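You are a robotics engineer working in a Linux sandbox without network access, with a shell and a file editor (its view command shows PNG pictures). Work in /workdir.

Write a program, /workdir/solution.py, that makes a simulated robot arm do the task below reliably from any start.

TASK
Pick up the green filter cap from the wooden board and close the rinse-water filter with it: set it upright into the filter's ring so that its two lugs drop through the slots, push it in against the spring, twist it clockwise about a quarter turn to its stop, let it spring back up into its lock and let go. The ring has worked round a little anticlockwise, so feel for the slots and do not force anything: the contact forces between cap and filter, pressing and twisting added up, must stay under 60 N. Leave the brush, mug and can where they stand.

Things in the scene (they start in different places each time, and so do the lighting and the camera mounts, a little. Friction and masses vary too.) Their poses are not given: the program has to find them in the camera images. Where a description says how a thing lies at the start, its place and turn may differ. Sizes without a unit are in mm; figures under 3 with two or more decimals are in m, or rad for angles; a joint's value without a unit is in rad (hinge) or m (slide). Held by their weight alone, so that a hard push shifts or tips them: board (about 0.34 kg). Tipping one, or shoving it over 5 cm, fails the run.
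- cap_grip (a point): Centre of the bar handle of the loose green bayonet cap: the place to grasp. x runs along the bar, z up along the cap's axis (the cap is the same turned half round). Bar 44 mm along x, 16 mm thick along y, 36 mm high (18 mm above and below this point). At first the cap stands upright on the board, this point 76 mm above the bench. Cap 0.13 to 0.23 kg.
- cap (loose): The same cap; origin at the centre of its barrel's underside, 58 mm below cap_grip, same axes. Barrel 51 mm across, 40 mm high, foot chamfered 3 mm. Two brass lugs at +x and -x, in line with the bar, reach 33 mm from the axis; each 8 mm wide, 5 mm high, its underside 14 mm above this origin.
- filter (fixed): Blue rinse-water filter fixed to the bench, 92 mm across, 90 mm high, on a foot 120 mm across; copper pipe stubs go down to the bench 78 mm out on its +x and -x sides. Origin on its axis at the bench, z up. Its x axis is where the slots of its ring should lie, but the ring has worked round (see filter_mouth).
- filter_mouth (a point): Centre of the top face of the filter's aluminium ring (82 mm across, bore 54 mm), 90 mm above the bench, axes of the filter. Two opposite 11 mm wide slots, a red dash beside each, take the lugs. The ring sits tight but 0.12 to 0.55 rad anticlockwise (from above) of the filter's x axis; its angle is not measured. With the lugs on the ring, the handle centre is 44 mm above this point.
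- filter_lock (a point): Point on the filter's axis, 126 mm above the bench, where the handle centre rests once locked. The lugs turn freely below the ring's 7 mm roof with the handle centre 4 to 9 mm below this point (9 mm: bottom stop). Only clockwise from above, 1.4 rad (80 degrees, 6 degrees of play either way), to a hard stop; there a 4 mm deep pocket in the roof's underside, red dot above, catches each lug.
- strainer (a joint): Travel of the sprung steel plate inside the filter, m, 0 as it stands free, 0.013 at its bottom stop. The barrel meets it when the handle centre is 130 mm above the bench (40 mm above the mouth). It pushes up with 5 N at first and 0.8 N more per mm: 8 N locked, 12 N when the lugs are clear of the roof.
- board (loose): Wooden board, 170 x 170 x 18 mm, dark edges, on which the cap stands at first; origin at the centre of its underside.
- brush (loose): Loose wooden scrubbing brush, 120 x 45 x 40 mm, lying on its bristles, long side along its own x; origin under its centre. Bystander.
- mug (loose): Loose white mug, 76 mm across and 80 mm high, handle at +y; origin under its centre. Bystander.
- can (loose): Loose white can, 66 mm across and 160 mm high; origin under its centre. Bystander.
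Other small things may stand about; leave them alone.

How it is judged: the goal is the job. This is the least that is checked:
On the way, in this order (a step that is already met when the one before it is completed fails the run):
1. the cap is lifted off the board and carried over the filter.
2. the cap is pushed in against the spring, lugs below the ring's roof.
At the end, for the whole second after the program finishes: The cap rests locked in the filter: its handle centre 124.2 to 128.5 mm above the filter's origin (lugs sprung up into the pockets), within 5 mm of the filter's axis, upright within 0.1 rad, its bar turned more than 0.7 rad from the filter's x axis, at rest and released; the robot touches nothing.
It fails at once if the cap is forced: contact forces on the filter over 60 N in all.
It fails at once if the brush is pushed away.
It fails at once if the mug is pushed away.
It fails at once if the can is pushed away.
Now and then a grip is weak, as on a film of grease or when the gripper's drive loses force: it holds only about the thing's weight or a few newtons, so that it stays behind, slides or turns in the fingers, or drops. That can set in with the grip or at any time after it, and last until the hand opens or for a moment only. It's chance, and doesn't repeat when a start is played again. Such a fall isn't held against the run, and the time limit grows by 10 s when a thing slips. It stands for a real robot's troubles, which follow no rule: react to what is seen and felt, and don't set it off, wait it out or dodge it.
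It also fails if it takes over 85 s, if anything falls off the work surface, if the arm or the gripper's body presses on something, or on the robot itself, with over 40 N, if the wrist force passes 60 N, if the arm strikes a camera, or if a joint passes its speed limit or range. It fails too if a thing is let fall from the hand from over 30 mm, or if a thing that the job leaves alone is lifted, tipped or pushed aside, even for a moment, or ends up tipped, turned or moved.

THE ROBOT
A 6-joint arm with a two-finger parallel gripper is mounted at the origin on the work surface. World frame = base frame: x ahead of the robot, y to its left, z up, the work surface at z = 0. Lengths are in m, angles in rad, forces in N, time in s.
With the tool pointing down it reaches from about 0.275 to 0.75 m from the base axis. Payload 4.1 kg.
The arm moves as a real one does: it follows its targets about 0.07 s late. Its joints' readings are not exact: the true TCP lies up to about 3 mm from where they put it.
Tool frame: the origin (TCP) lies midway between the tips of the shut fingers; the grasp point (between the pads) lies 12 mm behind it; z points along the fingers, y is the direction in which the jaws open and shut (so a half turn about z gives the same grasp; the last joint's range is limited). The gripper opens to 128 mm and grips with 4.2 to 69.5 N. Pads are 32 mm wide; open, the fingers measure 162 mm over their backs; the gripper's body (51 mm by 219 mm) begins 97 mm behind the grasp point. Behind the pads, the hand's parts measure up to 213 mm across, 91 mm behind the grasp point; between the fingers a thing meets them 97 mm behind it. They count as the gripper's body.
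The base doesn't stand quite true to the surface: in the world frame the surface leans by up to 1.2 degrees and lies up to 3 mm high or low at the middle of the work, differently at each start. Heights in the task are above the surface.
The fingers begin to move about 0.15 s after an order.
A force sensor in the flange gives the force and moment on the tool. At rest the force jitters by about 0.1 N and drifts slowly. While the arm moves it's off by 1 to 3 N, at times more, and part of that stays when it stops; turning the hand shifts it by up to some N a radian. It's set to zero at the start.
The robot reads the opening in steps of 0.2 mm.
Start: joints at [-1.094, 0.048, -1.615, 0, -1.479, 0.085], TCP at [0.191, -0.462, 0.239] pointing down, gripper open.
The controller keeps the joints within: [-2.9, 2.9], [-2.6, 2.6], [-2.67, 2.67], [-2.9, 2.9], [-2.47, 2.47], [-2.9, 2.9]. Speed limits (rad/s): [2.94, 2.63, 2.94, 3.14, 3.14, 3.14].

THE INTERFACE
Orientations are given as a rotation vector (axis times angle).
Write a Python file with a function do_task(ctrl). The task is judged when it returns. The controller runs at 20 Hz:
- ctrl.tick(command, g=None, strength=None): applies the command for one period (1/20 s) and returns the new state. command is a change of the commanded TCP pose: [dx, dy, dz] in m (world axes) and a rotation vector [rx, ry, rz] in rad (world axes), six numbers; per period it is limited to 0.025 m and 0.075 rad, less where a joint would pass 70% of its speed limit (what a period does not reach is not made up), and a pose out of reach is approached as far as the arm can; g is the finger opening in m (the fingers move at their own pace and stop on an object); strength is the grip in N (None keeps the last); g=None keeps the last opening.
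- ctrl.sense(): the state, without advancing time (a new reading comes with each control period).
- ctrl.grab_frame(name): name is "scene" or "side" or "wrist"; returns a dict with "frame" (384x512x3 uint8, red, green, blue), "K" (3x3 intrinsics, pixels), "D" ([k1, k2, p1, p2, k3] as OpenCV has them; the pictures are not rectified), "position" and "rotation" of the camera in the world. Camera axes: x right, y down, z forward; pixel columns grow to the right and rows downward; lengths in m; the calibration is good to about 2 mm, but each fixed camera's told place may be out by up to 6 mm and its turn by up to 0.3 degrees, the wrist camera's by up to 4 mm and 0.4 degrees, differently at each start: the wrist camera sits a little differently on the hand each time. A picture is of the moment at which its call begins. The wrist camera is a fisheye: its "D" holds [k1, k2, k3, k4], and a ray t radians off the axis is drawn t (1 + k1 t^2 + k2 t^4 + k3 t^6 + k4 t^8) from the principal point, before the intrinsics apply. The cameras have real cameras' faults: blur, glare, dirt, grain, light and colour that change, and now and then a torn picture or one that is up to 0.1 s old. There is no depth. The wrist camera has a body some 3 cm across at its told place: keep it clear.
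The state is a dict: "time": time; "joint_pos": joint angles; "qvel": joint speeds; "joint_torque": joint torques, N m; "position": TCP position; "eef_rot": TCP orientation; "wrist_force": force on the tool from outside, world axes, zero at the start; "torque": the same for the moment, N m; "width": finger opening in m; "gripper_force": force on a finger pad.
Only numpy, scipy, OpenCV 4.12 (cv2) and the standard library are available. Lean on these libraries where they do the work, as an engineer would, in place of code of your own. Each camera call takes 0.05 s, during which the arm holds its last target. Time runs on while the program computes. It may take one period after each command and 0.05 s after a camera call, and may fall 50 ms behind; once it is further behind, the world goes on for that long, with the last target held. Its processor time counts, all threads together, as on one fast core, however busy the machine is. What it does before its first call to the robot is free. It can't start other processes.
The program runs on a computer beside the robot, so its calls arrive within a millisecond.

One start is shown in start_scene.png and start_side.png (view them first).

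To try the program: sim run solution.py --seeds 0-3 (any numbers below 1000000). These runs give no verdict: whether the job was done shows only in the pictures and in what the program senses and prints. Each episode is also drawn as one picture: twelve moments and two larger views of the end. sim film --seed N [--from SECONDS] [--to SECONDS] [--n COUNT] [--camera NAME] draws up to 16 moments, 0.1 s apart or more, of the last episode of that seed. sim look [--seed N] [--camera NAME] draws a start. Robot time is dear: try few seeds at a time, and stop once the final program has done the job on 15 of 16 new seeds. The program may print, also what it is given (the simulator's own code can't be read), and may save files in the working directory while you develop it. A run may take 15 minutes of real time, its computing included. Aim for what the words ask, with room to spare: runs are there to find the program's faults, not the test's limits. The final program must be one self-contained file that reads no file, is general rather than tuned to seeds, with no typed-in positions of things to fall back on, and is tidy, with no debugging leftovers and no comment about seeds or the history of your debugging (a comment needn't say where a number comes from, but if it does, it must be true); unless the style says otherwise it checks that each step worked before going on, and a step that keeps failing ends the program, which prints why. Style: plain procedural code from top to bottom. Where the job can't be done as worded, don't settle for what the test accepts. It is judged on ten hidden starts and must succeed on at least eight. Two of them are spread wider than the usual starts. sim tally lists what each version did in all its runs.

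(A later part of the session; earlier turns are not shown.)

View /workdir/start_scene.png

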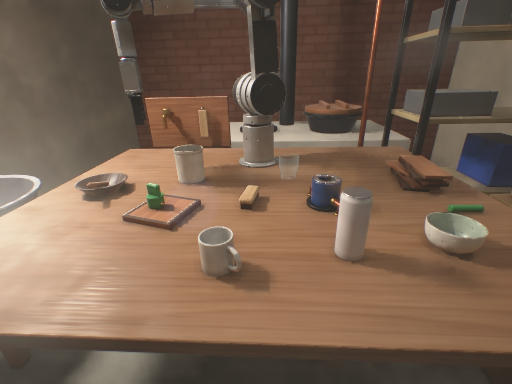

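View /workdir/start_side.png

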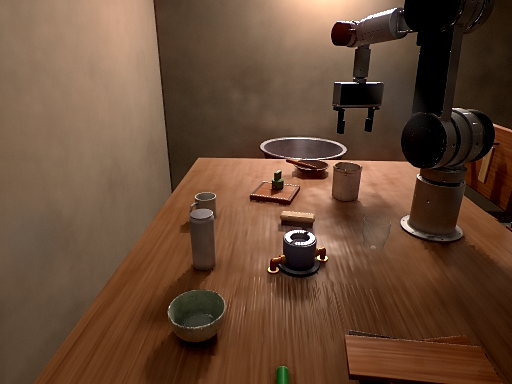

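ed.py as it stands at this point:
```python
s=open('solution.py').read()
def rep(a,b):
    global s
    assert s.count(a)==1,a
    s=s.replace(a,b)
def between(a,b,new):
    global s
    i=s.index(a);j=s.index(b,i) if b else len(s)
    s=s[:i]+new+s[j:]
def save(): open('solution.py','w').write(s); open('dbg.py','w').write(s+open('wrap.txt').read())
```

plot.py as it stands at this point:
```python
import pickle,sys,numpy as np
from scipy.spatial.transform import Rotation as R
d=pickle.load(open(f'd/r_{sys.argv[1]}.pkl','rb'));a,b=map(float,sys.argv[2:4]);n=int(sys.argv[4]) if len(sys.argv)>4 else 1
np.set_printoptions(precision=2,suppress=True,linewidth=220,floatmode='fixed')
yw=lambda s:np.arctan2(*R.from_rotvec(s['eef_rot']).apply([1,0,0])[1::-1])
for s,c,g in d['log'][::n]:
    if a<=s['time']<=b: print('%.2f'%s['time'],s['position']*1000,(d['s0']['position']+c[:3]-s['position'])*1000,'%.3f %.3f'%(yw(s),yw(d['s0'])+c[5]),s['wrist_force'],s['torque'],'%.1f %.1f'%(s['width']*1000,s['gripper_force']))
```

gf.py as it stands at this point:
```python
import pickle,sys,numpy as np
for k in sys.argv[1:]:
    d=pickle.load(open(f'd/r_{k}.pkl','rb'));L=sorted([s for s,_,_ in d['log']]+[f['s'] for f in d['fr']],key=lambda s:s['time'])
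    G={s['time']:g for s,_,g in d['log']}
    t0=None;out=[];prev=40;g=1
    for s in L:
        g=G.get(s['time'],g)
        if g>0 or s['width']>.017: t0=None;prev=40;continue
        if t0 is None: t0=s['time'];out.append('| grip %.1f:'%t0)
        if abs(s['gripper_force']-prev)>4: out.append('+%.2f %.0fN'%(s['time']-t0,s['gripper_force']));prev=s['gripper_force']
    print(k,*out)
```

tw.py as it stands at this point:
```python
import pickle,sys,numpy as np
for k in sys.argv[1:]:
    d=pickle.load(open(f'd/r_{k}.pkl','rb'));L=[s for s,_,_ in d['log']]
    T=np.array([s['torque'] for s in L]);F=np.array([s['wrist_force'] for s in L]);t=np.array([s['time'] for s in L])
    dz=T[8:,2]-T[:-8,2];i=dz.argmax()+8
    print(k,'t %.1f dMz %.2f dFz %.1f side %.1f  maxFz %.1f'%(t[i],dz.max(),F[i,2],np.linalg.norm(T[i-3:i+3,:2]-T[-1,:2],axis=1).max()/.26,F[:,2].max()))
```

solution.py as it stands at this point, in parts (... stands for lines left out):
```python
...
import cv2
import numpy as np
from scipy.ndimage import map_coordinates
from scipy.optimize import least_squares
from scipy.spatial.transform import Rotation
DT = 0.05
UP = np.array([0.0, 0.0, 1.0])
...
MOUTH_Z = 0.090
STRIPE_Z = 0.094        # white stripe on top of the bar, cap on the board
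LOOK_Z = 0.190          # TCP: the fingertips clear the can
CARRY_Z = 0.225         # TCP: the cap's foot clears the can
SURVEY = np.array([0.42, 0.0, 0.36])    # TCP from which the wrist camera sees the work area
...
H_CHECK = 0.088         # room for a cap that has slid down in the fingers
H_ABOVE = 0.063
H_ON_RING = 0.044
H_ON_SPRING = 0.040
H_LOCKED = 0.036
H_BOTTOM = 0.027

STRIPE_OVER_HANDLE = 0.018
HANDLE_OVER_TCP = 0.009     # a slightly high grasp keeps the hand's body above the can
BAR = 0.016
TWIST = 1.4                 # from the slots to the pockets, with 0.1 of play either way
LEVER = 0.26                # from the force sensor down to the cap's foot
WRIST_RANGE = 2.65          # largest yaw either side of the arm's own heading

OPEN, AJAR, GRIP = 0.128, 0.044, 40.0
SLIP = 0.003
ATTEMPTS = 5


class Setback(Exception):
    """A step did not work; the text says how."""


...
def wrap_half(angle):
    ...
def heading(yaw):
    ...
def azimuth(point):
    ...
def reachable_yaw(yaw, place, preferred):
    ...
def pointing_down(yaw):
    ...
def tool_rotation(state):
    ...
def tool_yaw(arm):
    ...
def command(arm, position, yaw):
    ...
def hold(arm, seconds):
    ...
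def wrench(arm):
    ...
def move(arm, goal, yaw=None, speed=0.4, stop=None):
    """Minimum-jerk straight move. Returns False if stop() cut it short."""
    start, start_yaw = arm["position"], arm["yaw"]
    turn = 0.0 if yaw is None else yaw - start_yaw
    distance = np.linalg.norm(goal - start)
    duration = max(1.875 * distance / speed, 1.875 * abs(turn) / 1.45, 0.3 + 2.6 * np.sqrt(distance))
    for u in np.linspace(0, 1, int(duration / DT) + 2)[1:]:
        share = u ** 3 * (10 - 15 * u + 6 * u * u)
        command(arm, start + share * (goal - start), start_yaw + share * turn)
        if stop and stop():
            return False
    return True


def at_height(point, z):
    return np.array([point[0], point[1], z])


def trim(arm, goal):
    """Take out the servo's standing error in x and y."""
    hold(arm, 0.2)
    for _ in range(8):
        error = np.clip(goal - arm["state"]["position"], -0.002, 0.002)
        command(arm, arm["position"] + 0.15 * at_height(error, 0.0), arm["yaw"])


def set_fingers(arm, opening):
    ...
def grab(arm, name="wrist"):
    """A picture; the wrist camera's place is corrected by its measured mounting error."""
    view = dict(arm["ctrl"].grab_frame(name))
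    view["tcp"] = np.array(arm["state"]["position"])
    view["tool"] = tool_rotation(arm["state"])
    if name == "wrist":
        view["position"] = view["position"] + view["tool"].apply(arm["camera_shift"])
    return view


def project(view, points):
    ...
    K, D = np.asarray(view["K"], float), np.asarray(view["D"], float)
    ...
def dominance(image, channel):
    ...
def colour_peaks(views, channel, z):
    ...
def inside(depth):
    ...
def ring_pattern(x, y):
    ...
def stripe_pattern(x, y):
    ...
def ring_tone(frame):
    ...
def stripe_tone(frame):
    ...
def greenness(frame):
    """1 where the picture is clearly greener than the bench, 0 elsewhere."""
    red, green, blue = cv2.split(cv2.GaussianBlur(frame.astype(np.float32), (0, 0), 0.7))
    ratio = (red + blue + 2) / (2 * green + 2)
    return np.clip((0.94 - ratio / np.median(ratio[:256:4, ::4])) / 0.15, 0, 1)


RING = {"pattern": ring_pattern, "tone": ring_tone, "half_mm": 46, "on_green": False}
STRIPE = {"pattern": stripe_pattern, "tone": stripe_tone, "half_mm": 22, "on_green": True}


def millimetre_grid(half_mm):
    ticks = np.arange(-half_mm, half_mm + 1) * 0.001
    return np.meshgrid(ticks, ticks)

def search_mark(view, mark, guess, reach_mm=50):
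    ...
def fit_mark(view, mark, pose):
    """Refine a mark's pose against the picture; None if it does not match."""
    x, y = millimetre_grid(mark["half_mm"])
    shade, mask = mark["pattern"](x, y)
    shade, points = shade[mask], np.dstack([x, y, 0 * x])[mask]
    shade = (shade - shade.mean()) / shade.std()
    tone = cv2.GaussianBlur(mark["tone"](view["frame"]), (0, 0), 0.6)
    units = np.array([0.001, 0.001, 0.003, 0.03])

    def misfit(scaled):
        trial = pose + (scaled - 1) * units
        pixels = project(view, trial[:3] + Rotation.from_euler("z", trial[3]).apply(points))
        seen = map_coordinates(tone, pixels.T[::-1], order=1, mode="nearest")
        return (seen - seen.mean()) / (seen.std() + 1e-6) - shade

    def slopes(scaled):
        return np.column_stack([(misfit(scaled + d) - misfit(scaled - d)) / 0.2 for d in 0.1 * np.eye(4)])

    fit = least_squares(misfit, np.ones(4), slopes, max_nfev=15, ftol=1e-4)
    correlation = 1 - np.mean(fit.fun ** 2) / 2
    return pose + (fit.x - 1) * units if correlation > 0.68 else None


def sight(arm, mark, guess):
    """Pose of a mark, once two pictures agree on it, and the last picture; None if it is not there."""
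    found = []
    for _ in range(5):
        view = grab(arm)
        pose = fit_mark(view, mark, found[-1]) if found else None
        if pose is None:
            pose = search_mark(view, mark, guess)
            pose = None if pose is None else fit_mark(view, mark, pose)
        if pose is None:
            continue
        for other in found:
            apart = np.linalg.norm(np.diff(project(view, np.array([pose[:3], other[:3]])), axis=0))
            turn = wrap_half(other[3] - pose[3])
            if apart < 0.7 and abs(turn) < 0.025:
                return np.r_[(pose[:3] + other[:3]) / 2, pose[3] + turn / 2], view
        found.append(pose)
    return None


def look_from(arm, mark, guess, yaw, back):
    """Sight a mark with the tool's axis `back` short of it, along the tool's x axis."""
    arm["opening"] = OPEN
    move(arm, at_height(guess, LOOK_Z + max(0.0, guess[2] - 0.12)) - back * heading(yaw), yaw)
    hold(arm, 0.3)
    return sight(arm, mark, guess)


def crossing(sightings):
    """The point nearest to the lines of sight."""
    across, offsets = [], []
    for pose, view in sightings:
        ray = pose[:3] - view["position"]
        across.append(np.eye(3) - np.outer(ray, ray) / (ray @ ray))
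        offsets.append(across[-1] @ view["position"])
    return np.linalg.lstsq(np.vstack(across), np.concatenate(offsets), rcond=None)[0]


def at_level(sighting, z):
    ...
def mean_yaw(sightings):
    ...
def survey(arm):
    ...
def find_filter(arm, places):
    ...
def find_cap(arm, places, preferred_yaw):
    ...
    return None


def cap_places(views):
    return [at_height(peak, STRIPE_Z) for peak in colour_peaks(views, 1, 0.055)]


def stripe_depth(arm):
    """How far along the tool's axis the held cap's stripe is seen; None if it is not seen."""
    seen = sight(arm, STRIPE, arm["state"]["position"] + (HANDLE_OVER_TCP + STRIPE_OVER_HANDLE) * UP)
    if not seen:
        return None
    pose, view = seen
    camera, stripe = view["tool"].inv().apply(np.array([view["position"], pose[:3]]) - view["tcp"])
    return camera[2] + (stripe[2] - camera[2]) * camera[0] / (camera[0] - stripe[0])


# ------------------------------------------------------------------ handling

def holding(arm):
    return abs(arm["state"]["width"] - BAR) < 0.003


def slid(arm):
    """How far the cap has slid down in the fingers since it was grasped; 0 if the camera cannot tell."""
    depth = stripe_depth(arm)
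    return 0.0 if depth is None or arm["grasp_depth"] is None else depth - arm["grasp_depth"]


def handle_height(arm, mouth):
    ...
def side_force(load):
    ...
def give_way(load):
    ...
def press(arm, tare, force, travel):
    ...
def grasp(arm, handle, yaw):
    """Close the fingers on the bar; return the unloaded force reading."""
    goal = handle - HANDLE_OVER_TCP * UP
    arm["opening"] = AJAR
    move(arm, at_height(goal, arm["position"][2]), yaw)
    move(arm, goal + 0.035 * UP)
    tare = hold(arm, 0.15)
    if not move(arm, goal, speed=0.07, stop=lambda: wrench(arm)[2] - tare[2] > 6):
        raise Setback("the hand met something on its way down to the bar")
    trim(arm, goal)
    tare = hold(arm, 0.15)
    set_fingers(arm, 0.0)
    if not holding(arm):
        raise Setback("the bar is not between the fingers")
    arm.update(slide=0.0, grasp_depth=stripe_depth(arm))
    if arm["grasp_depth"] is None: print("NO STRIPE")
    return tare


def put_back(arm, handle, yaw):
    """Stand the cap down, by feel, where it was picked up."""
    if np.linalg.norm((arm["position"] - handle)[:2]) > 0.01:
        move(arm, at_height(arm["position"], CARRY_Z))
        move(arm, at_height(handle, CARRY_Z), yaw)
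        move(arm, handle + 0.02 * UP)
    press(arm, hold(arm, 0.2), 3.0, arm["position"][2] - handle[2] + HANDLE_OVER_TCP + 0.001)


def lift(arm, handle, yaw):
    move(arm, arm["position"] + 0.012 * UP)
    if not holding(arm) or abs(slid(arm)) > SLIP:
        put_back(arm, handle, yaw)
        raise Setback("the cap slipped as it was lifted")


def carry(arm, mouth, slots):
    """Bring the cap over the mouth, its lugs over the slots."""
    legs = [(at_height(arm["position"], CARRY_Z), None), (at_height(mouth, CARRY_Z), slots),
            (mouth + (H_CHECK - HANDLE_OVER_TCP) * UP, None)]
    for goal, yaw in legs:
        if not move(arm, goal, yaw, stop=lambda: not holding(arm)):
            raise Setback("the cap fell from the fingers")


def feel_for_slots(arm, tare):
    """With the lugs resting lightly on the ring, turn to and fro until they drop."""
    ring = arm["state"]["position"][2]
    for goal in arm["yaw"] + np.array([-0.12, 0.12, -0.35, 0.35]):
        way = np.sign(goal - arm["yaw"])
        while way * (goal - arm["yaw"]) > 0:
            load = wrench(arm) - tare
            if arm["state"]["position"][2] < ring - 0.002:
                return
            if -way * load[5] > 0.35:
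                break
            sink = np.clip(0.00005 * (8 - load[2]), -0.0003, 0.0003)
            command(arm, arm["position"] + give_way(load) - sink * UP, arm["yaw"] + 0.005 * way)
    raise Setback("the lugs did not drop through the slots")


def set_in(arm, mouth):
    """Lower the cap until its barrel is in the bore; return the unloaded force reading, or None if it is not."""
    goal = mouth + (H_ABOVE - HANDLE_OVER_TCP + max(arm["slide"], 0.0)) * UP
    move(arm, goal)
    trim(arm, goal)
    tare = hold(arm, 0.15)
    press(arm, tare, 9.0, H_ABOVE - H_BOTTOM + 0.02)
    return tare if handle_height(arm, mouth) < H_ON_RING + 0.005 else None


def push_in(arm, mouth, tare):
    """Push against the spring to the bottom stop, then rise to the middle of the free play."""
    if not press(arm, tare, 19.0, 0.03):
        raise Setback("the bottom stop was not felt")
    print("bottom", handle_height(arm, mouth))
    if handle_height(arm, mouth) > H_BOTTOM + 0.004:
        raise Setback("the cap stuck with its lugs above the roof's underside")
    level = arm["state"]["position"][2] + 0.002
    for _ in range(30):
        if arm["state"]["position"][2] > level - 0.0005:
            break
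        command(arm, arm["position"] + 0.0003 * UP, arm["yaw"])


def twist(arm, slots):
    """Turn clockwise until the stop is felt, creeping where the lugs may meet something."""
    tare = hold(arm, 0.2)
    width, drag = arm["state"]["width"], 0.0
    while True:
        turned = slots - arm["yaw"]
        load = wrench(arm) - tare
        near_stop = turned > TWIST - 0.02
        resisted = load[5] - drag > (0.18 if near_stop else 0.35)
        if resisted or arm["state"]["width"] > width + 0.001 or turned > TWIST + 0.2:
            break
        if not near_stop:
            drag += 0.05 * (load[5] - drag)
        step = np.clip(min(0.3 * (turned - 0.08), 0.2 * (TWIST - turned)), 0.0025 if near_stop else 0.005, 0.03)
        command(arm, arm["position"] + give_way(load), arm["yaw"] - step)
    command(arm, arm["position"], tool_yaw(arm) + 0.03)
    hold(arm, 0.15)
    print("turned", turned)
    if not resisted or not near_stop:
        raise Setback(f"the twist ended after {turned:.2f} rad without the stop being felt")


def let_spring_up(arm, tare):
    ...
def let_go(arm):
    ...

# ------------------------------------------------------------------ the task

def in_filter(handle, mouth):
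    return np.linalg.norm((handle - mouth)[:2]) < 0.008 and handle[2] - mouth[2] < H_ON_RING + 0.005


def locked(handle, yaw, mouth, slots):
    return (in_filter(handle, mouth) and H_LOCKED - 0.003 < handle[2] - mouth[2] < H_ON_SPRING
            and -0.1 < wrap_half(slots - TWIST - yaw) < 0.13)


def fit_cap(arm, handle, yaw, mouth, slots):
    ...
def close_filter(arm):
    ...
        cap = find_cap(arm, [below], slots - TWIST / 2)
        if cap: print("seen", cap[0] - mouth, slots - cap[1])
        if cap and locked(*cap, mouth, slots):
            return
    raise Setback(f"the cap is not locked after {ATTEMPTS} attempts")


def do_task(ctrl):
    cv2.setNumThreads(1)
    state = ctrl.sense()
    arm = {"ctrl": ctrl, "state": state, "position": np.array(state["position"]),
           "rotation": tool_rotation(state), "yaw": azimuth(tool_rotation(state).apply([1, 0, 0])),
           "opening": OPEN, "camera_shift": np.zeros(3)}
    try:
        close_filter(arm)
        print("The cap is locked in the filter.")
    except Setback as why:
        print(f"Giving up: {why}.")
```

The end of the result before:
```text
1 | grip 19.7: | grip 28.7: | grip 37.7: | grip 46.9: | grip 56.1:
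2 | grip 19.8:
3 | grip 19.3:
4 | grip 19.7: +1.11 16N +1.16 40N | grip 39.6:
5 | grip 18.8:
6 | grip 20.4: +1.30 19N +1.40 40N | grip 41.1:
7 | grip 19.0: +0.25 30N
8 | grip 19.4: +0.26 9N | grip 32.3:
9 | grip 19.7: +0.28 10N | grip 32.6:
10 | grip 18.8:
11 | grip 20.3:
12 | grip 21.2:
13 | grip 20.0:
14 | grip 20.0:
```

```bash
cd /workdir; python3 - <<'E'
from ed import *
rep('''def slid(arm):''','''def firm(arm):
    return holding(arm) and arm["state"]["gripper_force"] > 0.85 * GRIP


def slid(arm):''')
between('def put_back','def feel_for_slots','''def put_back(arm, handle, yaw):
    """Stand the cap down, by feel, where it was picked up."""
    if np.linalg.norm((arm["position"] - handle)[:2]) > 0.01:
        move(arm, at_height(arm["position"], CARRY_Z))
        move(arm, at_height(handle, CARRY_Z), yaw)
    if arm["position"][2] > handle[2] + 0.025:
        move(arm, handle + 0.025 * UP)
    if holding(arm):
        tare = hold(arm, 0.1)
        move(arm, handle - HANDLE_OVER_TCP * UP, speed=0.02, stop=lambda: wrench(arm)[2] - tare[2] > 4)


def lift(arm, handle, yaw):
    """Lift the cap just clear of the ground and check that it comes along."""
    move(arm, arm["position"] + 0.012 * UP)
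    if abs(slid(arm)) > SLIP or not firm(arm):
        put_back(arm, handle, yaw)
        raise Setback("the grip was too weak to lift the cap")


def carry(arm, mouth, slots):
    """Bring the cap over the mouth, its lugs over the slots."""
    legs = [(at_height(arm["position"], CARRY_Z), None), (at_height(mouth, CARRY_Z), slots),
            (mouth + (H_CHECK - HANDLE_OVER_TCP) * UP, None)]
    for goal, yaw in legs:
        if not move(arm, goal, yaw, stop=lambda: not holding(arm)):
            raise Setback("the cap fell from the fingers")


''')
save()
E
cat > mkdrop.py <<'E'
import sys
s=open('dbg.py').read()
s=s.replace("        st=s.c.tick(cmd,g=g","""        t=s.c.sense()['time']
        if g==0 and not hasattr(s,'t0'): s.t0=t+0.25
        if hasattr(s,'t0') and %s<t-s.t0<%s+.3: g=0.020
        st=s.c.tick(cmd,g=g"""%(sys.argv[1],sys.argv[1]))
open('drop.py','w').write(s)
E
for a in "1.7 3" "2.5 6" "3.3 9" "4.6 3"; do set -- $a; python3 mkdrop.py $1; sim run drop.py --seeds $2; done
```

```text
seed 3: ran (33.67 s, 1.57 s of it while the program computed)
  peaks (forces smoothed over 0.04 s; joint_speed as a share of its limit): {'wrist_N': 2.99, 'joint_speed': 0.51}
  printed:
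    LOG 15
    mouth [ 0.5173 -0.0977  0.0891] 0.45952054026911293 [0.0005 0.001  0.    ]
    cap [0.5227 0.1947 0.0765] 0.29751060764475845 15.2917
    21.0 s: the cap fell from the fingers
    Giving up: the cap was not found standing upright.
seed 3 drawn, picture: /workdir/pics/film_23_3.png
1 run
seed 6: ran (33.62 s, 1.23 s of it while the program computed)
  peaks (forces smoothed over 0.04 s; joint_speed as a share of its limit): {'wrist_N': 2.92, 'joint_speed': 0.55}
  printed:
    LOG 16
    mouth [0.5246 0.1919 0.0982] 0.4188126870718283 [ 0.0008 -0.0003  0.    ]
    cap [ 0.561  -0.2192  0.0817] 0.06922433549965357 15.075
    21.5 s: the cap fell from the fingers
    Giving up: the cap was not found standing upright.
seed 6 drawn, picture: /workdir/pics/film_24_6.png
1 run
seed 9: ran (34.02 s, 1.37 s of it while the program computed)
  peaks (forces smoothed over 0.04 s; joint_speed as a share of its limit): {'wrist_N': 3.34, 'joint_speed': 0.46}
  printed:
    LOG 17
    mouth [ 0.5509 -0.0959  0.093 ] 0.7579828654244523 [-0.0003 -0.0012 -0.    ]
    cap [0.4983 0.1631 0.0774] 0.725946627163913 14.975
    22.2 s: the cap fell from the fingers
    Giving up: the cap was not found standing upright.
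seed 9 drawn, picture: /workdir/pics/film_25_9.png
1 run
seed 3: ran (48.43 s, 0.83 s of it while the program computed)
  peaks (forces smoothed over 0.04 s; joint_speed as a share of its limit): {'wrist_N': 26.58, 'joint_speed': 0.51}
  printed:
    LOG 18
    mouth [ 0.5173 -0.0977  0.0891] 0.4594877052841999 [0.0005 0.001  0.    ]
    cap [0.5227 0.1946 0.0766] 0.29789252582810444 15.4667
    24.1 s: the cap fell from the fingers
    seen [-0.001   0.0002  0.0404] -0.012198291324575283
    cap [ 0.5163 -0.0975  0.1295] 0.4716859966087752 28.2333
    bottom 0.028140080506337775
    turned 1.496924223319391
    rest 0.03692061592112747
    seen [-0.0015  0.0001  0.0365] 1.4695474127294241
    The cap is locked in the filter.
seed 3 drawn, picture: /workdir/pics/film_26_3.png
1 run
```

```bash
cd /workdir; python3 - <<'E'
import pickle,cv2,numpy as np
rows=[]
for k in (15,16,17):
    d=pickle.load(open(f'd/r_{k}.pkl','rb'));im=[];last=-1
    for f in d['fr']:
        t=f['s']['time']
        if t>21.3 and f['name']=='wrist' and t-last>1 and len(im)<3:
            i=f['frame'][...,::-1].copy();cv2.putText(i,'%.2f'%t,(5,375),0,.6,(0,255,255),1);im.append(i);last=t
    rows.append(np.hstack(im))
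cv2.imwrite('m.png',np.vstack(rows))
E
sim film --seed 6 --from 20.9 --to 22.5 --n 12 --camera side
```

View /workdir/m.png

```text
picture: /workdir/pics/part_0_6.png
```

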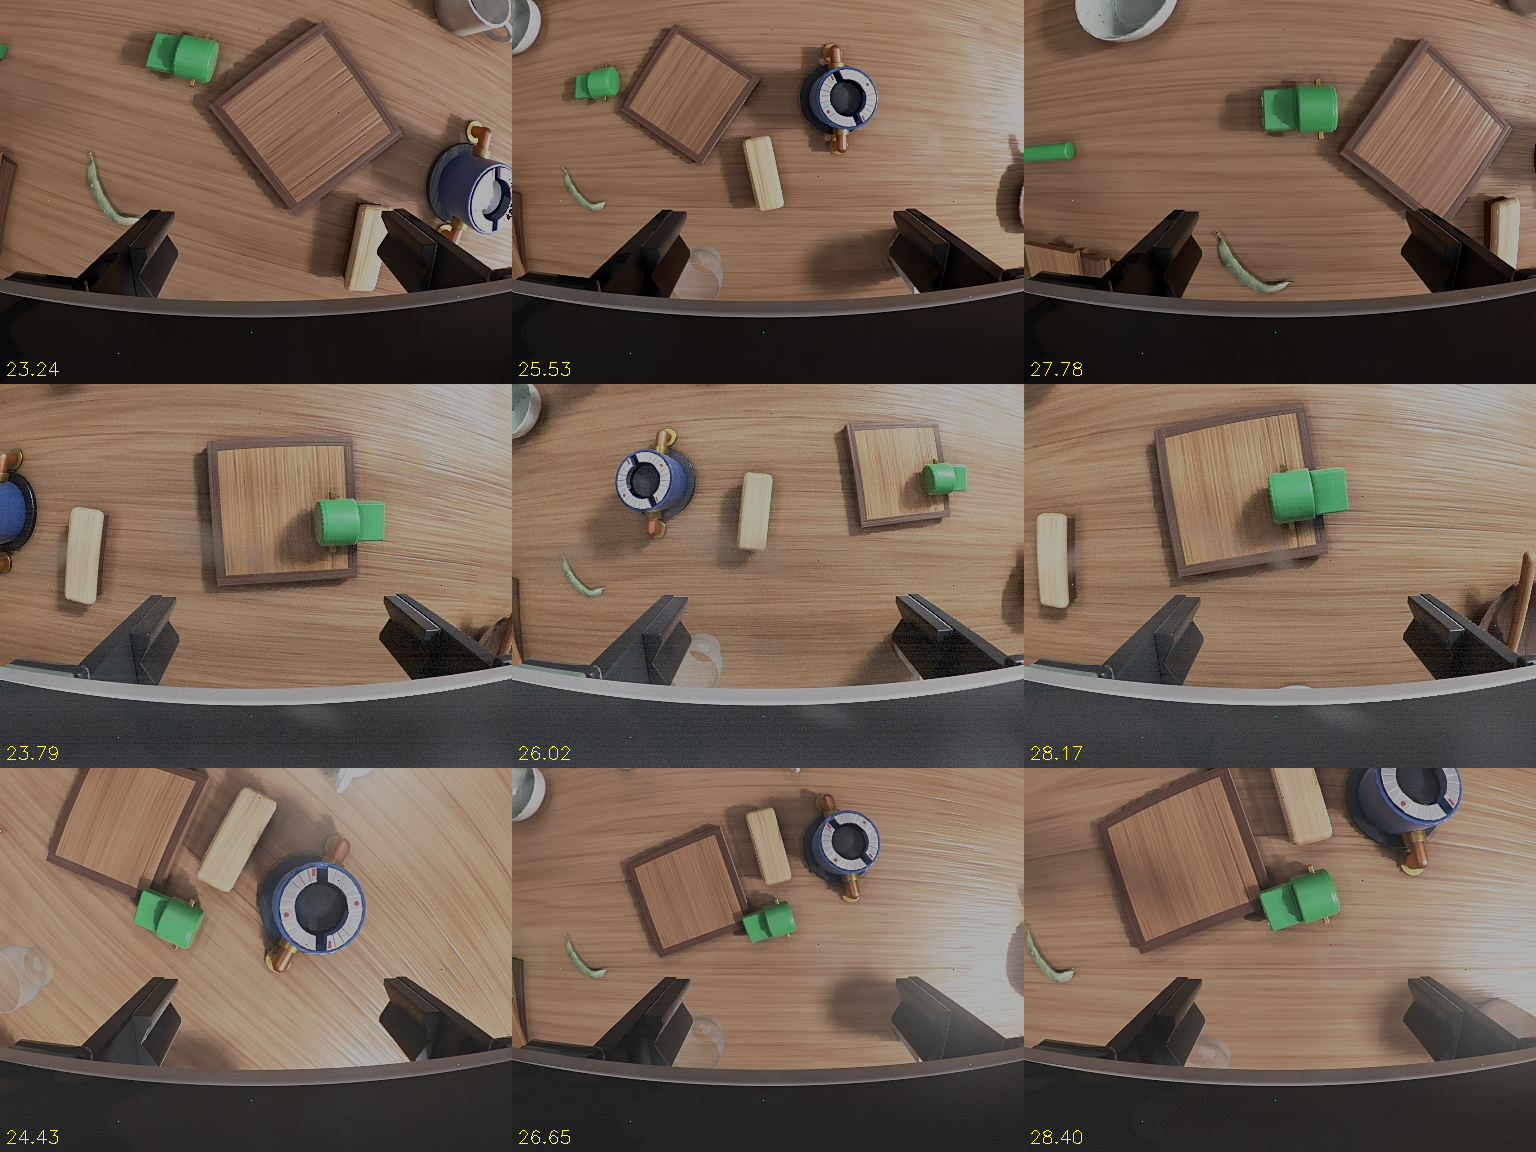

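```bash
cd /workdir; python3 - <<'E'
from ed import *
import ed
rep('''WRIST_RANGE =''','''CAMERA_AHEAD = 0.072        # from the tool's axis to the wrist camera, along the tool's x axis
REACH = (0.29, 0.73)        # comfortable distances of the TCP from the base axis
WRIST_RANGE =''')
rep('''    duration = max(1.875 * distance / speed, 1.875 * abs(turn) / 1.45, 0.3 + 2.6 * np.sqrt(distance))
''','''    wrist_turn = turn - (azimuth(goal) - azimuth(start))
    duration = max(1.875 * max(distance / speed, abs(turn) / 1.45, abs(wrist_turn) / 1.7),
                   0.3 + 2.6 * np.sqrt(distance))
''')
rep('''def trim(arm, goal):
    """Take out the servo's standing error in x and y."""
    hold(arm, 0.2)
''','''def settle(arm):
    """Let the arm come to rest; if the controller cut a move short, go on from where it really is."""
    hold(arm, 0.3)
    state = arm["state"]
    if np.linalg.norm(state["position"] - arm["position"]) > 0.008 or abs(tool_yaw(arm) - arm["yaw"]) > 0.02:
        goal, yaw = arm["position"], arm["yaw"]
        arm.update(position=np.array(state["position"]), yaw=tool_yaw(arm), rotation=tool_rotation(state))
        move(arm, goal, yaw)
        hold(arm, 0.3)


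def trim(arm, goal):
    """Take out the servo's standing error in x and y."""
    settle(arm)
''')
rep('''    view["tcp"] = np.array(arm["state"]["position"])
    view["tool"] = tool_rotation(arm["state"])
''','''    view["tool"] = tool_rotation(arm["ctrl"].sense())
''')
between('def sight','def crossing','''def sight(arm, mark, guess):
    """Pose of a mark and the picture it is from, once two pictures agree on it; None if it is not there."""
    found = []
    for _ in range(5):
        view = grab(arm)
        pose = fit_mark(view, mark, found[-1][0]) if found else None
        if pose is None:
            pose = search_mark(view, mark, guess)
            pose = None if pose is None else fit_mark(view, mark, pose)
        if pose is None:
            continue
        pixel = project(view, pose[:3])
        for other_pose, other_pixel in found:
            if np.linalg.norm(pixel - other_pixel) < 0.7 and abs(wrap_half(pose[3] - other_pose[3])) < 0.025:
                return pose, view
        found.append((pose, pixel))
    return None


def look_from(arm, mark, guess, yaw, back):
    """Sight a mark with the tool's axis `back` short of it, along the tool's x axis."""
    arm["opening"] = OPEN
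    station = guess - back * heading(yaw)
    station = np.clip(np.linalg.norm(station[:2]), *REACH) * heading(azimuth(station))
    move(arm, at_height(station, max(LOOK_Z, guess[2] + 0.07)), yaw)
    settle(arm)
    return sight(arm, mark, guess)


''')
between('def stripe_depth','# ------------------------------------------------------------------ handling','''def stripe_depth(arm):
    """How far below the camera the held cap's stripe is, taking it to lie on the tool's axis; None if unseen."""
    seen = sight(arm, STRIPE, arm["state"]["position"] + (HANDLE_OVER_TCP + STRIPE_OVER_HANDLE) * UP)
    if not seen:
        return None
    pose, view = seen
    ray = view["tool"].inv().apply(pose[:3] - view["position"])
    return CAMERA_AHEAD * ray[2] / -ray[0]


''')
rep('correlation > 0.68','correlation > mark["match"]')
rep('"on_green": False}','"on_green": False, "match": 0.75}')
rep('"on_green": True}','"on_green": True, "match": 0.68}')
rep('''    if arm["grasp_depth"] is None: print("NO STRIPE")\n''','')
rep('''    print("bottom", handle_height(arm, mouth))\n''','')
rep('''    print("turned", turned)\n''','')
between('def locked','def do_task','''def locked(handle, yaw, ring):
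    """Is the cap's bar at the height and the turn of the lock?"""
    return (in_filter(handle, ring["mouth"]) and H_LOCKED - 0.003 < handle[2] - ring["mouth"][2] < H_ON_SPRING
            and -0.1 < wrap_half(ring["slots"] - TWIST - yaw) < 0.13)


def fit_cap(arm, handle, yaw, ring):
    """Take the cap from wherever it stands to the lock, and leave it unloaded in the fingers."""
    mouth = ring["mouth"]
    lugs_in = in_filter(handle, mouth) and handle[2] - mouth[2] < (H_ON_SPRING + H_ON_RING) / 2
    tare = grasp(arm, handle, yaw)

    if not in_filter(handle, mouth):
        lift(arm, handle, yaw)
        carry(arm, mouth, ring["slots"])
        arm["slide"] = slid(arm)
        tare = set_in(arm, mouth)
        if handle_height(arm, mouth) > H_ON_RING + 0.007:
            put_back(arm, handle, yaw)
            raise Setback("the cap did not go into the bore")
    elif not lugs_in:
        move(arm, mouth + (H_ON_RING + 0.003 - HANDLE_OVER_TCP) * UP)
        move(arm, arm["position"], ring["slots"])
        press(arm, tare, LIGHT_PUSH, 0.025)

    try:
        if abs(arm["slide"]) > SLIP:
            raise Setback("the cap slipped on the way and needs a fresh grip")
        if not lugs_in and handle_height(arm, mouth) > H_ON_SPRING + 0.001:
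            ring["slots"] = feel_for_slots(arm, tare)
        push_in(arm, mouth, tare)
        twist(arm, ring["slots"])
    finally:
        let_spring_up(arm, tare)


def close_filter(arm):
    """Find filter and cap, then fit the cap until the camera sees it locked."""
    views = survey(arm)
    mouth, slots = find_filter(arm, colour_peaks(views, BLUE, 0.05))
    ring = {"mouth": mouth, "slots": slots}
    cap = find_cap(arm, cap_places(views), slots)
    for _ in range(ATTEMPTS):
        cap = cap or find_cap(arm, cap_places(survey(arm)), ring["slots"])
        if cap is None:
            raise Setback("the cap was not found standing upright")
        try:
            fit_cap(arm, *cap, ring)
        except Setback as why:
            print(f"At {arm['state']['time']:.1f} s {why}.")
        below = at_height(arm["position"], min(arm["position"][2] + 0.027, mouth[2] + 0.06))
        let_go(arm)
        cap = find_cap(arm, [below], ring["slots"] - TWIST / 2 if in_filter(below - 0.027 * UP, mouth) else ring["slots"])
        if cap and locked(*cap, ring):
            handle, yaw = cap
            print(f"Locked: handle {1000 * (handle[2] - mouth[2]):.1f} mm above the mouth, "
                  f"{TWIST + wrap_half(ring['slots'] - TWIST - yaw):.2f} rad from the slots.")
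            return
    raise Setback(f"the cap is not locked after {ATTEMPTS} attempts")


''')
rep('''        print("The cap is locked in the filter.")\n''','')
rep('colour_peaks(views, 1, 0.055)','colour_peaks(views, GREEN, 0.055)')
rep('DT = 0.05\n','DT = 0.05\nGREEN, BLUE = 1, 2\n')
rep('SLIP = 0.003\n','LIGHT_PUSH = 9.0            # enough to start the spring moving\nFULL_PUSH = 19.0            # more than the spring gives at its bottom stop\nSLIP = 0.003\n')
rep('press(arm, tare, 19.0,','press(arm, tare, FULL_PUSH,')
rep('''    """Lower the cap until its barrel is in the bore; return the unloaded force reading, or None if it is not."""''','''    """Lower the cap into the bore until it bears on something; return the unloaded force reading."""''')
rep('''    press(arm, tare, 9.0, H_ABOVE - H_BOTTOM + 0.02)
    return tare if handle_height(arm, mouth) < H_ON_RING + 0.005 else None
''','''    press(arm, tare, LIGHT_PUSH, H_ABOVE - H_BOTTOM + 0.02)
    return tare
''')
rep('turn to and fro until they drop."""','turn to and fro until they drop; return that yaw."""')
rep('''ring - 0.002:
                return
''','''ring - 0.002:
                return arm["yaw"]
''')
save()
s=open('dbg.py').read().replace('ring = {"mouth": mouth, "slots": slots}','ring = {"mouth": mouth+[.002,-.002,0], "slots": slots-0.2}')
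open('inj.py','w').write(s)
E
sim run inj.py --seeds 9; python3 tw.py 19;  python3 plot.py 19 26 42 4
```

```text
seed 9: ran (57.67 s, 1.32 s of it while the program computed)
  peaks (forces smoothed over 0.04 s; joint_speed as a share of its limit): {'wrist_N': 22.58, 'joint_speed': 0.46}
  printed:
    LOG 19
    Locked: handle 35.5 mm above the mouth, 1.41 rad from the slots.
seed 9 drawn, picture: /workdir/pics/film_27_9.png
1 run
19 t 50.1 dMz 0.16 dFz 10.3 side 5.2  maxFz 21.7
26.14 [552.99 -98.36 147.74] [-0.42  0.98 -0.80] 0.557 0.558 [-3.18  3.76 -2.63] [-0.04 -0.03 -0.06] 15.9 40.0
26.34 [553.07 -98.08 147.25] [-0.49  0.71 -1.66] 0.558 0.558 [-3.06  3.81 -2.14] [-0.04 -0.03 -0.07] 15.9 40.0
26.54 [552.89 -97.88 145.43] [-0.32  0.51 -1.64] 0.558 0.558 [-3.09  3.96 -2.40] [-0.05 -0.02 -0.06] 15.9 40.0
26.74 [552.75 -97.84 143.10] [-0.18  0.47 -1.11] 0.558 0.558 [-3.36  3.82 -2.84] [-0.04 -0.03 -0.06] 15.9 40.0
26.94 [552.78 -97.84 141.29] [-0.20  0.46 -1.10] 0.558 0.558 [-3.60  3.94 -2.15] [-0.04 -0.01 -0.07] 15.9 40.0
27.14 [552.61 -97.79 139.54] [-0.03  0.42 -1.15] 0.558 0.558 [-4.55  5.08 -0.06] [ 0.24  0.29 -0.07] 15.9 40.0
27.34 [552.19 -97.34 138.15] [ 0.14  0.19 -0.89] 0.558 0.558 [-7.74  7.71  4.82] [ 0.94  1.00 -0.07] 15.9 40.0
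27.54 [551.77 -96.93 136.51] [ 0.13  0.19 -0.54] 0.558 0.558 [-5.74  6.11 -1.24] [ 0.54  0.71 -0.07] 15.9 40.0
27.74 [551.68 -96.78 135.03] [-0.09  0.28 -0.87] 0.558 0.558 [-5.48  5.81 -1.19] [ 0.51  0.77 -0.06] 15.9 40.0
27.94 [551.67 -96.60 133.58] [-0.39  0.32 -1.22] 0.558 0.558 [-5.22  5.27 -1.77] [ 0.40  0.61 -0.06] 15.9 40.0
28.14 [551.56 -96.63 131.84] [-0.48  0.51 -1.27] 0.558 0.558 [-5.17  5.19 -1.85] [ 0.32  0.42 -0.05] 15.9 40.0
28.34 [551.45 -96.63 129.91] [-0.46  0.58 -1.15] 0.558 0.558 [-4.06  4.52 -1.49] [ 0.17  0.27 -0.06] 15.9 40.0
28.54 [551.37 -96.63 128.10] [-0.39  0.58 -1.14] 0.558 0.558 [-3.61  4.21 -2.13] [ 0.10  0.15 -0.06] 15.9 40.0
28.74 [551.45 -96.65 127.87] [-0.66  0.74 -0.95] 0.558 0.558 [-5.91  5.52 11.80] [ 0.36  0.76 -0.08] 15.9 40.0
28.94 [551.40 -96.59 127.91] [-0.86  0.79 -0.69] 0.554 0.548 [-3.84  4.55  5.49] [ 0.10  0.21 -0.02] 15.9 40.0
29.14 [551.41 -96.56 127.92] [-0.86  0.75 -0.81] 0.535 0.528 [-3.04  4.44  5.79] [ 0.12  0.22 -0.02] 15.9 40.0
29.34 [551.41 -96.54 127.92] [-0.87  0.74 -0.74] 0.515 0.508 [-3.62  4.67  5.91] [ 0.11  0.19 -0.03] 15.9 40.0
29.54 [551.43 -96.55 127.93] [-0.88  0.74 -0.61] 0.495 0.488 [-3.47  4.06  6.30] [ 0.09  0.17 -0.01] 15.9 40.0
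29.74 [551.43 -96.55 127.95] [-0.89  0.74 -0.61] 0.475 0.468 [-3.28  4.15  4.95] [ 0.02  0.16 -0.03] 15.9 40.0
29.94 [551.28 -96.53 127.93] [-0.74  0.72 -0.69] 0.455 0.448 [-2.52  3.94  4.74] [-0.10 -0.02 -0.00] 15.9 40.0
30.14 [551.21 -96.52 127.95] [-0.66  0.71 -0.73] 0.442 0.448 [-2.15  3.81  5.34] [-0.10 -0.01 -0.09] 15.9 40.0
30.34 [551.19 -96.54 127.93] [-0.64  0.73 -0.68] 0.460 0.468 [-2.19  4.28  5.12] [-0.06  0.06 -0.11] 15.9 40.0
30.54 [551.20 -96.52 127.94] [-0.65  0.72 -0.72] 0.480 0.488 [-2.55  3.82  5.01] [-0.07  0.07 -0.10] 15.9 40.0
30.74 [551.20 -96.52 127.94] [-0.65  0.71 -0.79] 0.500 0.508 [-2.89  3.92  5.57] [-0.07  0.07 -0.10] 15.9 40.0
30.94 [551.19 -96.53 127.94] [-0.65  0.72 -0.73] 0.520 0.528 [-2.38  4.05  5.55] [-0.06  0.06 -0.11] 15.9 40.0
31.14 [551.18 -96.53 127.93] [-0.64  0.72 -0.75] 0.540 0.548 [-2.97  4.11  5.27] [-0.07  0.04 -0.08] 15.9 40.0
31.34 [551.17 -96.51 127.94] [-0.63  0.71 -0.85] 0.560 0.568 [-3.39  4.03  4.93] [-0.08  0.03 -0.10] 15.9 40.0
31.54 [551.16 -96.53 127.90] [-0.62  0.72 -0.79] 0.580 0.588 [-3.78  3.78  5.65] [-0.06  0.02 -0.09] 15.9 40.0
31.74 [551.16 -96.53 127.91] [-0.62  0.72 -0.85] 0.600 0.608 [-3.76  4.08  4.75] [-0.06  0.01 -0.09] 15.9 40.0
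31.94 [551.15 -96.52 127.89] [-0.60  0.71 -0.95] 0.620 0.628 [-3.40  4.11  5.33] [-0.07 -0.00 -0.11] 15.9 40.0
32.14 [551.17 -96.54 127.84] [-0.62  0.73 -1.01] 0.640 0.648 [-2.85  4.06  4.86] [-0.07 -0.02 -0.11] 15.9 40.0
32.34 [551.22 -96.53 127.79] [-0.68  0.72 -1.08] 0.660 0.668 [-3.38  3.86  4.43] [-0.09 -0.07 -0.11] 15.9 40.0
32.54 [551.27 -96.53 127.67] [-0.72  0.72 -1.17] 0.674 0.668 [-3.43  3.84  5.31] [-0.07 -0.16 -0.07] 15.9 40.0
32.74 [551.26 -96.54 127.69] [-0.72  0.74 -0.85] 0.655 0.648 [-3.78  4.21  9.75] [ 0.15 -0.01  0.00] 15.9 40.0
32.94 [551.26 -96.54 127.84] [-0.72  0.74 -0.20] 0.635 0.628 [-2.67  3.70  5.05] [ 0.02 -0.15 -0.02] 15.9 40.0
33.14 [551.10 -96.52 127.87] [-0.56  0.71 -0.22] 0.615 0.608 [-2.76  3.31  6.38] [-0.02 -0.04 -0.01] 15.9 40.0
33.34 [551.05 -96.51 127.90] [-0.51  0.70 -0.13] 0.595 0.588 [-2.67  3.63  5.46] [-0.05 -0.05  0.00] 15.9 40.0
33.54 [551.00 -96.51 127.90] [-0.45  0.70 -0.11] 0.575 0.568 [-2.64  3.73  6.00] [-0.05 -0.02 -0.01] 15.9 40.0
33.74 [550.96 -96.50 127.91] [-0.42  0.69 -0.16] 0.555 0.548 [-2.81  3.95  5.82] [-0.07  0.04 -0.02] 15.9 40.0
33.94 [550.97 -96.50 127.93] [-0.43  0.70 -0.14] 0.535 0.528 [-2.99  3.46  6.02] [-0.07  0.03 -0.02] 15.9 40.0
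34.14 [550.99 -96.50 127.93] [-0.44  0.69 -0.08] 0.515 0.508 [-2.93  3.36  5.71] [-0.08  0.02 -0.02] 15.9 40.0
34.34 [550.96 -96.49 127.94] [-0.42  0.69 -0.15] 0.495 0.488 [-2.47  3.24  4.58] [-0.08  0.03 -0.01] 15.9 40.0
34.54 [550.96 -96.50 127.95] [-0.42  0.70 -0.33] 0.475 0.468 [-2.41  4.17  4.48] [-0.07  0.02 -0.03] 15.9 40.0
34.74 [550.96 -96.49 127.94] [-0.42  0.69 -0.49] 0.455 0.448 [-2.02  3.85  4.82] [-0.10  0.04 -0.02] 15.9 40.0
34.94 [550.96 -96.51 127.95] [-0.42  0.71 -0.67] 0.435 0.428 [-1.82  3.59  4.91] [-0.09  0.04 -0.03] 15.9 40.0
35.14 [550.97 -96.51 127.96] [-0.43  0.71 -0.83] 0.415 0.408 [-2.44  3.39  4.64] [-0.08  0.03 -0.02] 15.9 40.0
35.34 [551.02 -96.51 127.97] [-0.48  0.70 -0.97] 0.395 0.388 [-2.87  3.80  5.21] [-0.08  0.08  0.00] 15.9 40.0
35.54 [551.07 -96.53 127.95] [-0.53  0.72 -0.94] 0.375 0.368 [-2.73  3.68  5.71] [-0.09  0.05 -0.00] 15.9 40.0
35.74 [551.08 -96.51 127.95] [-0.54  0.71 -0.89] 0.355 0.348 [-2.27  3.60  5.71] [-0.09  0.02 -0.00] 15.9 40.0
35.94 [551.07 -96.52 127.95] [-0.53  0.72 -0.85] 0.335 0.328 [-2.72  4.16  5.70] [-0.10  0.02 -0.01] 15.9 40.0
36.14 [551.07 -96.52 127.94] [-0.53  0.71 -0.81] 0.315 0.308 [-2.16  3.93  5.57] [-0.10  0.03 -0.01] 15.9 40.0
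36.34 [551.08 -96.51 127.96] [-0.54  0.71 -0.80] 0.295 0.288 [-2.36  3.93  6.13] [-0.10  0.02 -0.01] 15.9 40.0
36.54 [551.07 -96.53 127.94] [-0.53  0.72 -0.65] 0.275 0.268 [-2.30  3.74  5.95] [-0.08  0.01 -0.00] 15.9 40.0
36.74 [551.08 -96.52 127.94] [-0.53  0.71 -0.59] 0.255 0.248 [-2.21  3.61  5.67] [-0.08  0.00  0.01] 15.9 40.0
36.94 [551.09 -96.52 127.96] [-0.55  0.72 -0.58] 0.235 0.228 [-1.84  4.02  5.76] [-0.07  0.00 -0.01] 15.9 40.0
37.14 [551.07 -96.52 127.95] [-0.53  0.72 -0.48] 0.215 0.208 [-1.86  4.00  6.17] [-0.06 -0.01 -0.01] 15.9 40.0
37.34 [551.07 -96.50 127.94] [-0.53  0.70 -0.32] 0.220 0.228 [-1.91  4.17  6.27] [-0.00  0.02 -0.09] 15.9 40.0
37.54 [551.05 -96.52 127.94] [-0.51  0.71 -0.19] 0.240 0.248 [-1.77  4.06  4.43] [-0.01  0.02 -0.09] 15.9 40.0
37.74 [550.98 -96.45 127.95] [-0.44  0.64 -0.49] 0.261 0.268 [-1.64  4.40  3.90] [-0.07 -0.05 -0.09] 15.9 40.0
37.94 [550.95 -96.40 127.95] [-0.41  0.59 -0.79] 0.281 0.288 [-1.54  3.81  4.19] [-0.01  0.02 -0.07] 15.9 40.0
38.14 [550.93 -96.40 127.94] [-0.39  0.59 -0.90] 0.302 0.308 [-1.64  4.02  5.78] [-0.00  0.01 -0.09] 15.9 40.0
38.34 [550.93 -96.41 127.94] [-0.39  0.60 -0.78] 0.322 0.328 [-1.82  4.17  6.02] [-0.01  0.02 -0.08] 15.9 40.0
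38.54 [550.92 -96.41 127.93] [-0.38  0.60 -0.71] 0.342 0.348 [-2.08  3.64  5.64] [ 0.00  0.03 -0.09] 15.9 40.0
38.74 [550.94 -96.40 127.94] [-0.40  0.59 -0.66] 0.362 0.368 [-2.16  3.64  6.00] [-0.01  0.04 -0.10] 15.9 40.0
38.94 [550.87 -96.39 127.94] [-0.32  0.58 -0.56] 0.382 0.388 [-2.13  4.19  6.02] [-0.04 -0.03 -0.10] 15.9 40.0
39.14 [550.81 -96.39 127.94] [-0.27  0.58 -0.45] 0.402 0.408 [-1.43  4.36  6.04] [-0.03 -0.02 -0.09] 15.9 40.0
39.34 [550.72 -96.37 127.94] [-0.18  0.56 -0.34] 0.422 0.428 [-1.53  3.75  6.16] [-0.03 -0.06 -0.09] 15.9 40.0
39.54 [550.64 -96.37 127.96] [-0.09  0.56 -0.33] 0.442 0.448 [-2.59  4.18  4.48] [-0.03 -0.02 -0.09] 15.9 40.0
39.74 [550.62 -96.36 127.95] [-0.07  0.56 -0.47] 0.462 0.468 [-2.54  4.19  4.56] [-0.02  0.02 -0.10] 15.9 40.0
39.94 [550.61 -96.37 127.95] [-0.07  0.56 -0.70] 0.482 0.488 [-3.22  4.25  4.22] [-0.02  0.02 -0.10] 15.9 40.0
40.14 [550.61 -96.30 127.94] [-0.07  0.49 -0.92] 0.502 0.508 [-3.23  3.34  4.80] [-0.10  0.02 -0.08] 15.9 40.0
40.34 [550.69 -96.25 127.94] [-0.14  0.45 -1.04] 0.522 0.528 [-3.39  3.88  5.21] [-0.03  0.09 -0.10] 15.9 40.0
40.54 [550.73 -96.26 127.95] [-0.19  0.45 -1.04] 0.542 0.548 [-2.88  4.19  4.87] [-0.02  0.03 -0.10] 15.9 40.0
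40.74 [550.77 -96.25 127.94] [-0.22  0.44 -1.16] 0.562 0.568 [-2.92  3.91  4.33] [-0.03  0.07 -0.10] 15.9 40.0
40.94 [550.87 -96.25 127.90] [-0.33  0.44 -1.33] 0.582 0.588 [-3.18  3.62  5.74] [-0.01  0.15 -0.10] 15.9 40.0
41.14 [550.93 -96.25 127.90] [-0.39  0.45 -1.26] 0.602 0.608 [-2.77  3.56  5.90] [-0.05  0.05 -0.09] 15.9 40.0
41.34 [550.94 -96.25 127.90] [-0.40  0.44 -1.30] 0.622 0.628 [-3.09  3.67  4.17] [-0.03  0.00 -0.10] 15.9 40.0
41.54 [550.98 -96.26 127.86] [-0.44  0.45 -1.43] 0.642 0.648 [-3.39  4.27  5.34] [-0.05  0.06 -0.12] 15.9 40.0
41.74 [551.03 -96.26 127.80] [-0.49  0.45 -1.38] 0.662 0.668 [-3.65  4.10  5.45] [-0.06 -0.01 -0.11] 15.9 40.0
41.94 [551.04 -96.25 127.69] [-0.50  0.44 -1.37] 0.682 0.688 [-3.66  3.53  4.64] [-0.08 -0.09 -0.11] 15.9 40.0
```

```bash
cd /workdir; python3 - <<'E'
from ed import *
between('        below = at_height','        if cap and locked','''        let_go(arm)
        cap = look_below(arm, ring)
''')
rep('''def close_filter(arm):''','''def look_below(arm, ring):
    """Handle centre and bar yaw of the cap that was just let go; None if it is not upright below the hand."""
    if np.linalg.norm((arm["position"] - ring["mouth"])[:2]) < 0.03:
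        return find_cap(arm, [ring["mouth"] + (H_LOCKED + STRIPE_OVER_HANDLE) * UP], ring["slots"] - TWIST / 2)
    return find_cap(arm, [at_height(arm["position"], STRIPE_Z)], ring["slots"])


def close_filter(arm):''')
save()
E
sim run dbg.py --seeds 100-115 | grep -v drawn; python3 gf.py $(seq 20 35); python3 tw.py $(seq 20 35)
```

```text
seed 100: ran (47.39 s, 1.14 s of it while the program computed)
  peaks (forces smoothed over 0.04 s; joint_speed as a share of its limit): {'wrist_N': 23.08, 'joint_speed': 0.51}
  printed:
    LOG 21
    Locked: handle 36.1 mm above the mouth, 1.44 rad from the slots.
seed 101: ran (46.22 s, 1.12 s of it while the program computed)
  peaks (forces smoothed over 0.04 s; joint_speed as a share of its limit): {'wrist_N': 22.74, 'joint_speed': 0.49}
  printed:
    LOG 22
    Locked: handle 38.7 mm above the mouth, 1.47 rad from the slots.
seed 102: ran (47.85 s, 1.25 s of it while the program computed)
  peaks (forces smoothed over 0.04 s; joint_speed as a share of its limit): {'wrist_N': 21.7, 'joint_speed': 0.52}
  printed:
    LOG 23
    Locked: handle 34.7 mm above the mouth, 1.47 rad from the slots.
seed 103: ran (47.7 s, 1.2 s of it while the program computed)
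  peaks (forces smoothed over 0.04 s; joint_speed as a share of its limit): {'wrist_N': 19.57, 'joint_speed': 0.46}
  printed:
    LOG 20
    Locked: handle 36.4 mm above the mouth, 1.46 rad from the slots.
seed 104: ran (45.61 s, 1.46 s of it while the program computed)
  peaks (forces smoothed over 0.04 s; joint_speed as a share of its limit): {'wrist_N': 22.37, 'joint_speed': 0.53}
  printed:
    LOG 25
    Locked: handle 36.9 mm above the mouth, 1.43 rad from the slots.
seed 105: ran (47.12 s, 1.17 s of it while the program computed)
  peaks (forces smoothed over 0.04 s; joint_speed as a share of its limit): {'wrist_N': 23.33, 'joint_speed': 0.52}
  printed:
    LOG 24
    Locked: handle 36.5 mm above the mouth, 1.47 rad from the slots.
seed 106: ran (47.47 s, 1.42 s of it while the program computed)
  peaks (forces smoothed over 0.04 s; joint_speed as a share of its limit): {'wrist_N': 23.89, 'joint_speed': 0.5}
  printed:
    LOG 26
    Locked: handle 37.0 mm above the mouth, 1.46 rad from the slots.
seed 107: ran (47.07 s, 1.52 s of it while the program computed)
  peaks (forces smoothed over 0.04 s; joint_speed as a share of its limit): {'wrist_N': 21.65, 'joint_speed': 0.53}
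  printed:
    LOG 27
    Locked: handle 36.1 mm above the mouth, 1.46 rad from the slots.
seed 108: ran (47.57 s, 1.22 s of it while the program computed)
  peaks (forces smoothed over 0.04 s; joint_speed as a share of its limit): {'wrist_N': 21.46, 'joint_speed': 0.53}
  printed:
    LOG 28
    Locked: handle 38.2 mm above the mouth, 1.47 rad from the slots.
seed 109: ran (45.89 s, 1.19 s of it while the program computed)
  peaks (forces smoothed over 0.04 s; joint_speed as a share of its limit): {'wrist_N': 19.54, 'joint_speed': 0.46}
  printed:
    LOG 29
    Locked: handle 35.7 mm above the mouth, 1.44 rad from the slots.
seed 110: ran (48.65 s, 1.25 s of it while the program computed)
  peaks (forces smoothed over 0.04 s; joint_speed as a share of its limit): {'wrist_N': 21.7, 'joint_speed': 0.53}
  printed:
    LOG 30
    Locked: handle 34.8 mm above the mouth, 1.47 rad from the slots.
seed 111: ran (45.25 s, 1.15 s of it while the program computed)
  peaks (forces smoothed over 0.04 s; joint_speed as a share of its limit): {'wrist_N': 19.78, 'joint_speed': 0.52}
  printed:
    LOG 31
    Locked: handle 36.3 mm above the mouth, 1.47 rad from the slots.
seed 112: ran (46.54 s, 1.14 s of it while the program computed)
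  peaks (forces smoothed over 0.04 s; joint_speed as a share of its limit): {'wrist_N': 23.17, 'joint_speed': 0.53}
  printed:
    LOG 32
    Locked: handle 35.7 mm above the mouth, 1.46 rad from the slots.
seed 113: ran (46.59 s, 1.44 s of it while the program computed)
  peaks (forces smoothed over 0.04 s; joint_speed as a share of its limit): {'wrist_N': 23.84, 'joint_speed': 0.52}
  printed:
    LOG 33
    Locked: handle 36.3 mm above the mouth, 1.45 rad from the slots.
seed 114: ran (47.56 s, 1.41 s of it while the program computed)
  peaks (forces smoothed over 0.04 s; joint_speed as a share of its limit): {'wrist_N': 23.08, 'joint_speed': 0.46}
  printed:
    LOG 34
    Locked: handle 35.9 mm above the mouth, 1.47 rad from the slots.
seed 115: ran (46.91 s, 1.36 s of it while the program computed)
  peaks (forces smoothed over 0.04 s; joint_speed as a share of its limit): {'wrist_N': 23.28, 'joint_speed': 0.46}
  printed:
    LOG 35
    Locked: handle 35.1 mm above the mouth, 1.46 rad from the slots.
16 run
20 | grip 20.6:
21 | grip 21.2:
22 | grip 19.5:
23 | grip 20.7:
24 | grip 19.8:
25 | grip 19.3:
26 | grip 20.6:
27 | grip 19.8:
28 | grip 20.9:
29 | grip 20.1: +4.92 30N +4.97 11N +5.02 40N
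30 | grip 21.4:
31 | grip 18.9:
32 | grip 19.7:
33 | grip 20.1:
34 | grip 20.1:
35 | grip 20.1:
20 t 40.0 dMz 0.27 dFz 10.6 side 3.6  maxFz 19.4
21 t 39.9 dMz 0.16 dFz 10.2 side 2.9  maxFz 24.6
22 t 4.2 dMz 0.13 dFz 0.7 side 0.2  maxFz 23.3
23 t 40.1 dMz 0.24 dFz 11.2 side 0.7  maxFz 21.5
24 t 39.6 dMz 0.15 dFz 10.8 side 1.4  maxFz 24.0
25 t 38.0 dMz 0.17 dFz 10.8 side 1.8  maxFz 22.5
26 t 39.7 dMz 0.22 dFz 12.5 side 2.3  maxFz 25.3
27 t 39.4 dMz 0.19 dFz 8.4 side 2.7  maxFz 22.7
28 t 40.1 dMz 0.18 dFz 10.9 side 1.5  maxFz 20.9
29 t 38.7 dMz 0.17 dFz 12.2 side 1.2  maxFz 20.0
30 t 41.1 dMz 0.26 dFz 11.3 side 1.0  maxFz 22.0
31 t 37.7 dMz 0.20 dFz 9.4 side 2.5  maxFz 20.9
32 t 39.0 dMz 0.22 dFz 11.7 side 1.2  maxFz 23.3
33 t 15.6 dMz 0.13 dFz 0.1 side 0.1  maxFz 24.9
34 t 40.1 dMz 0.20 dFz 9.0 side 3.7  maxFz 23.5
35 t 39.4 dMz 0.17 dFz 12.0 side 3.2  maxFz 23.4
```

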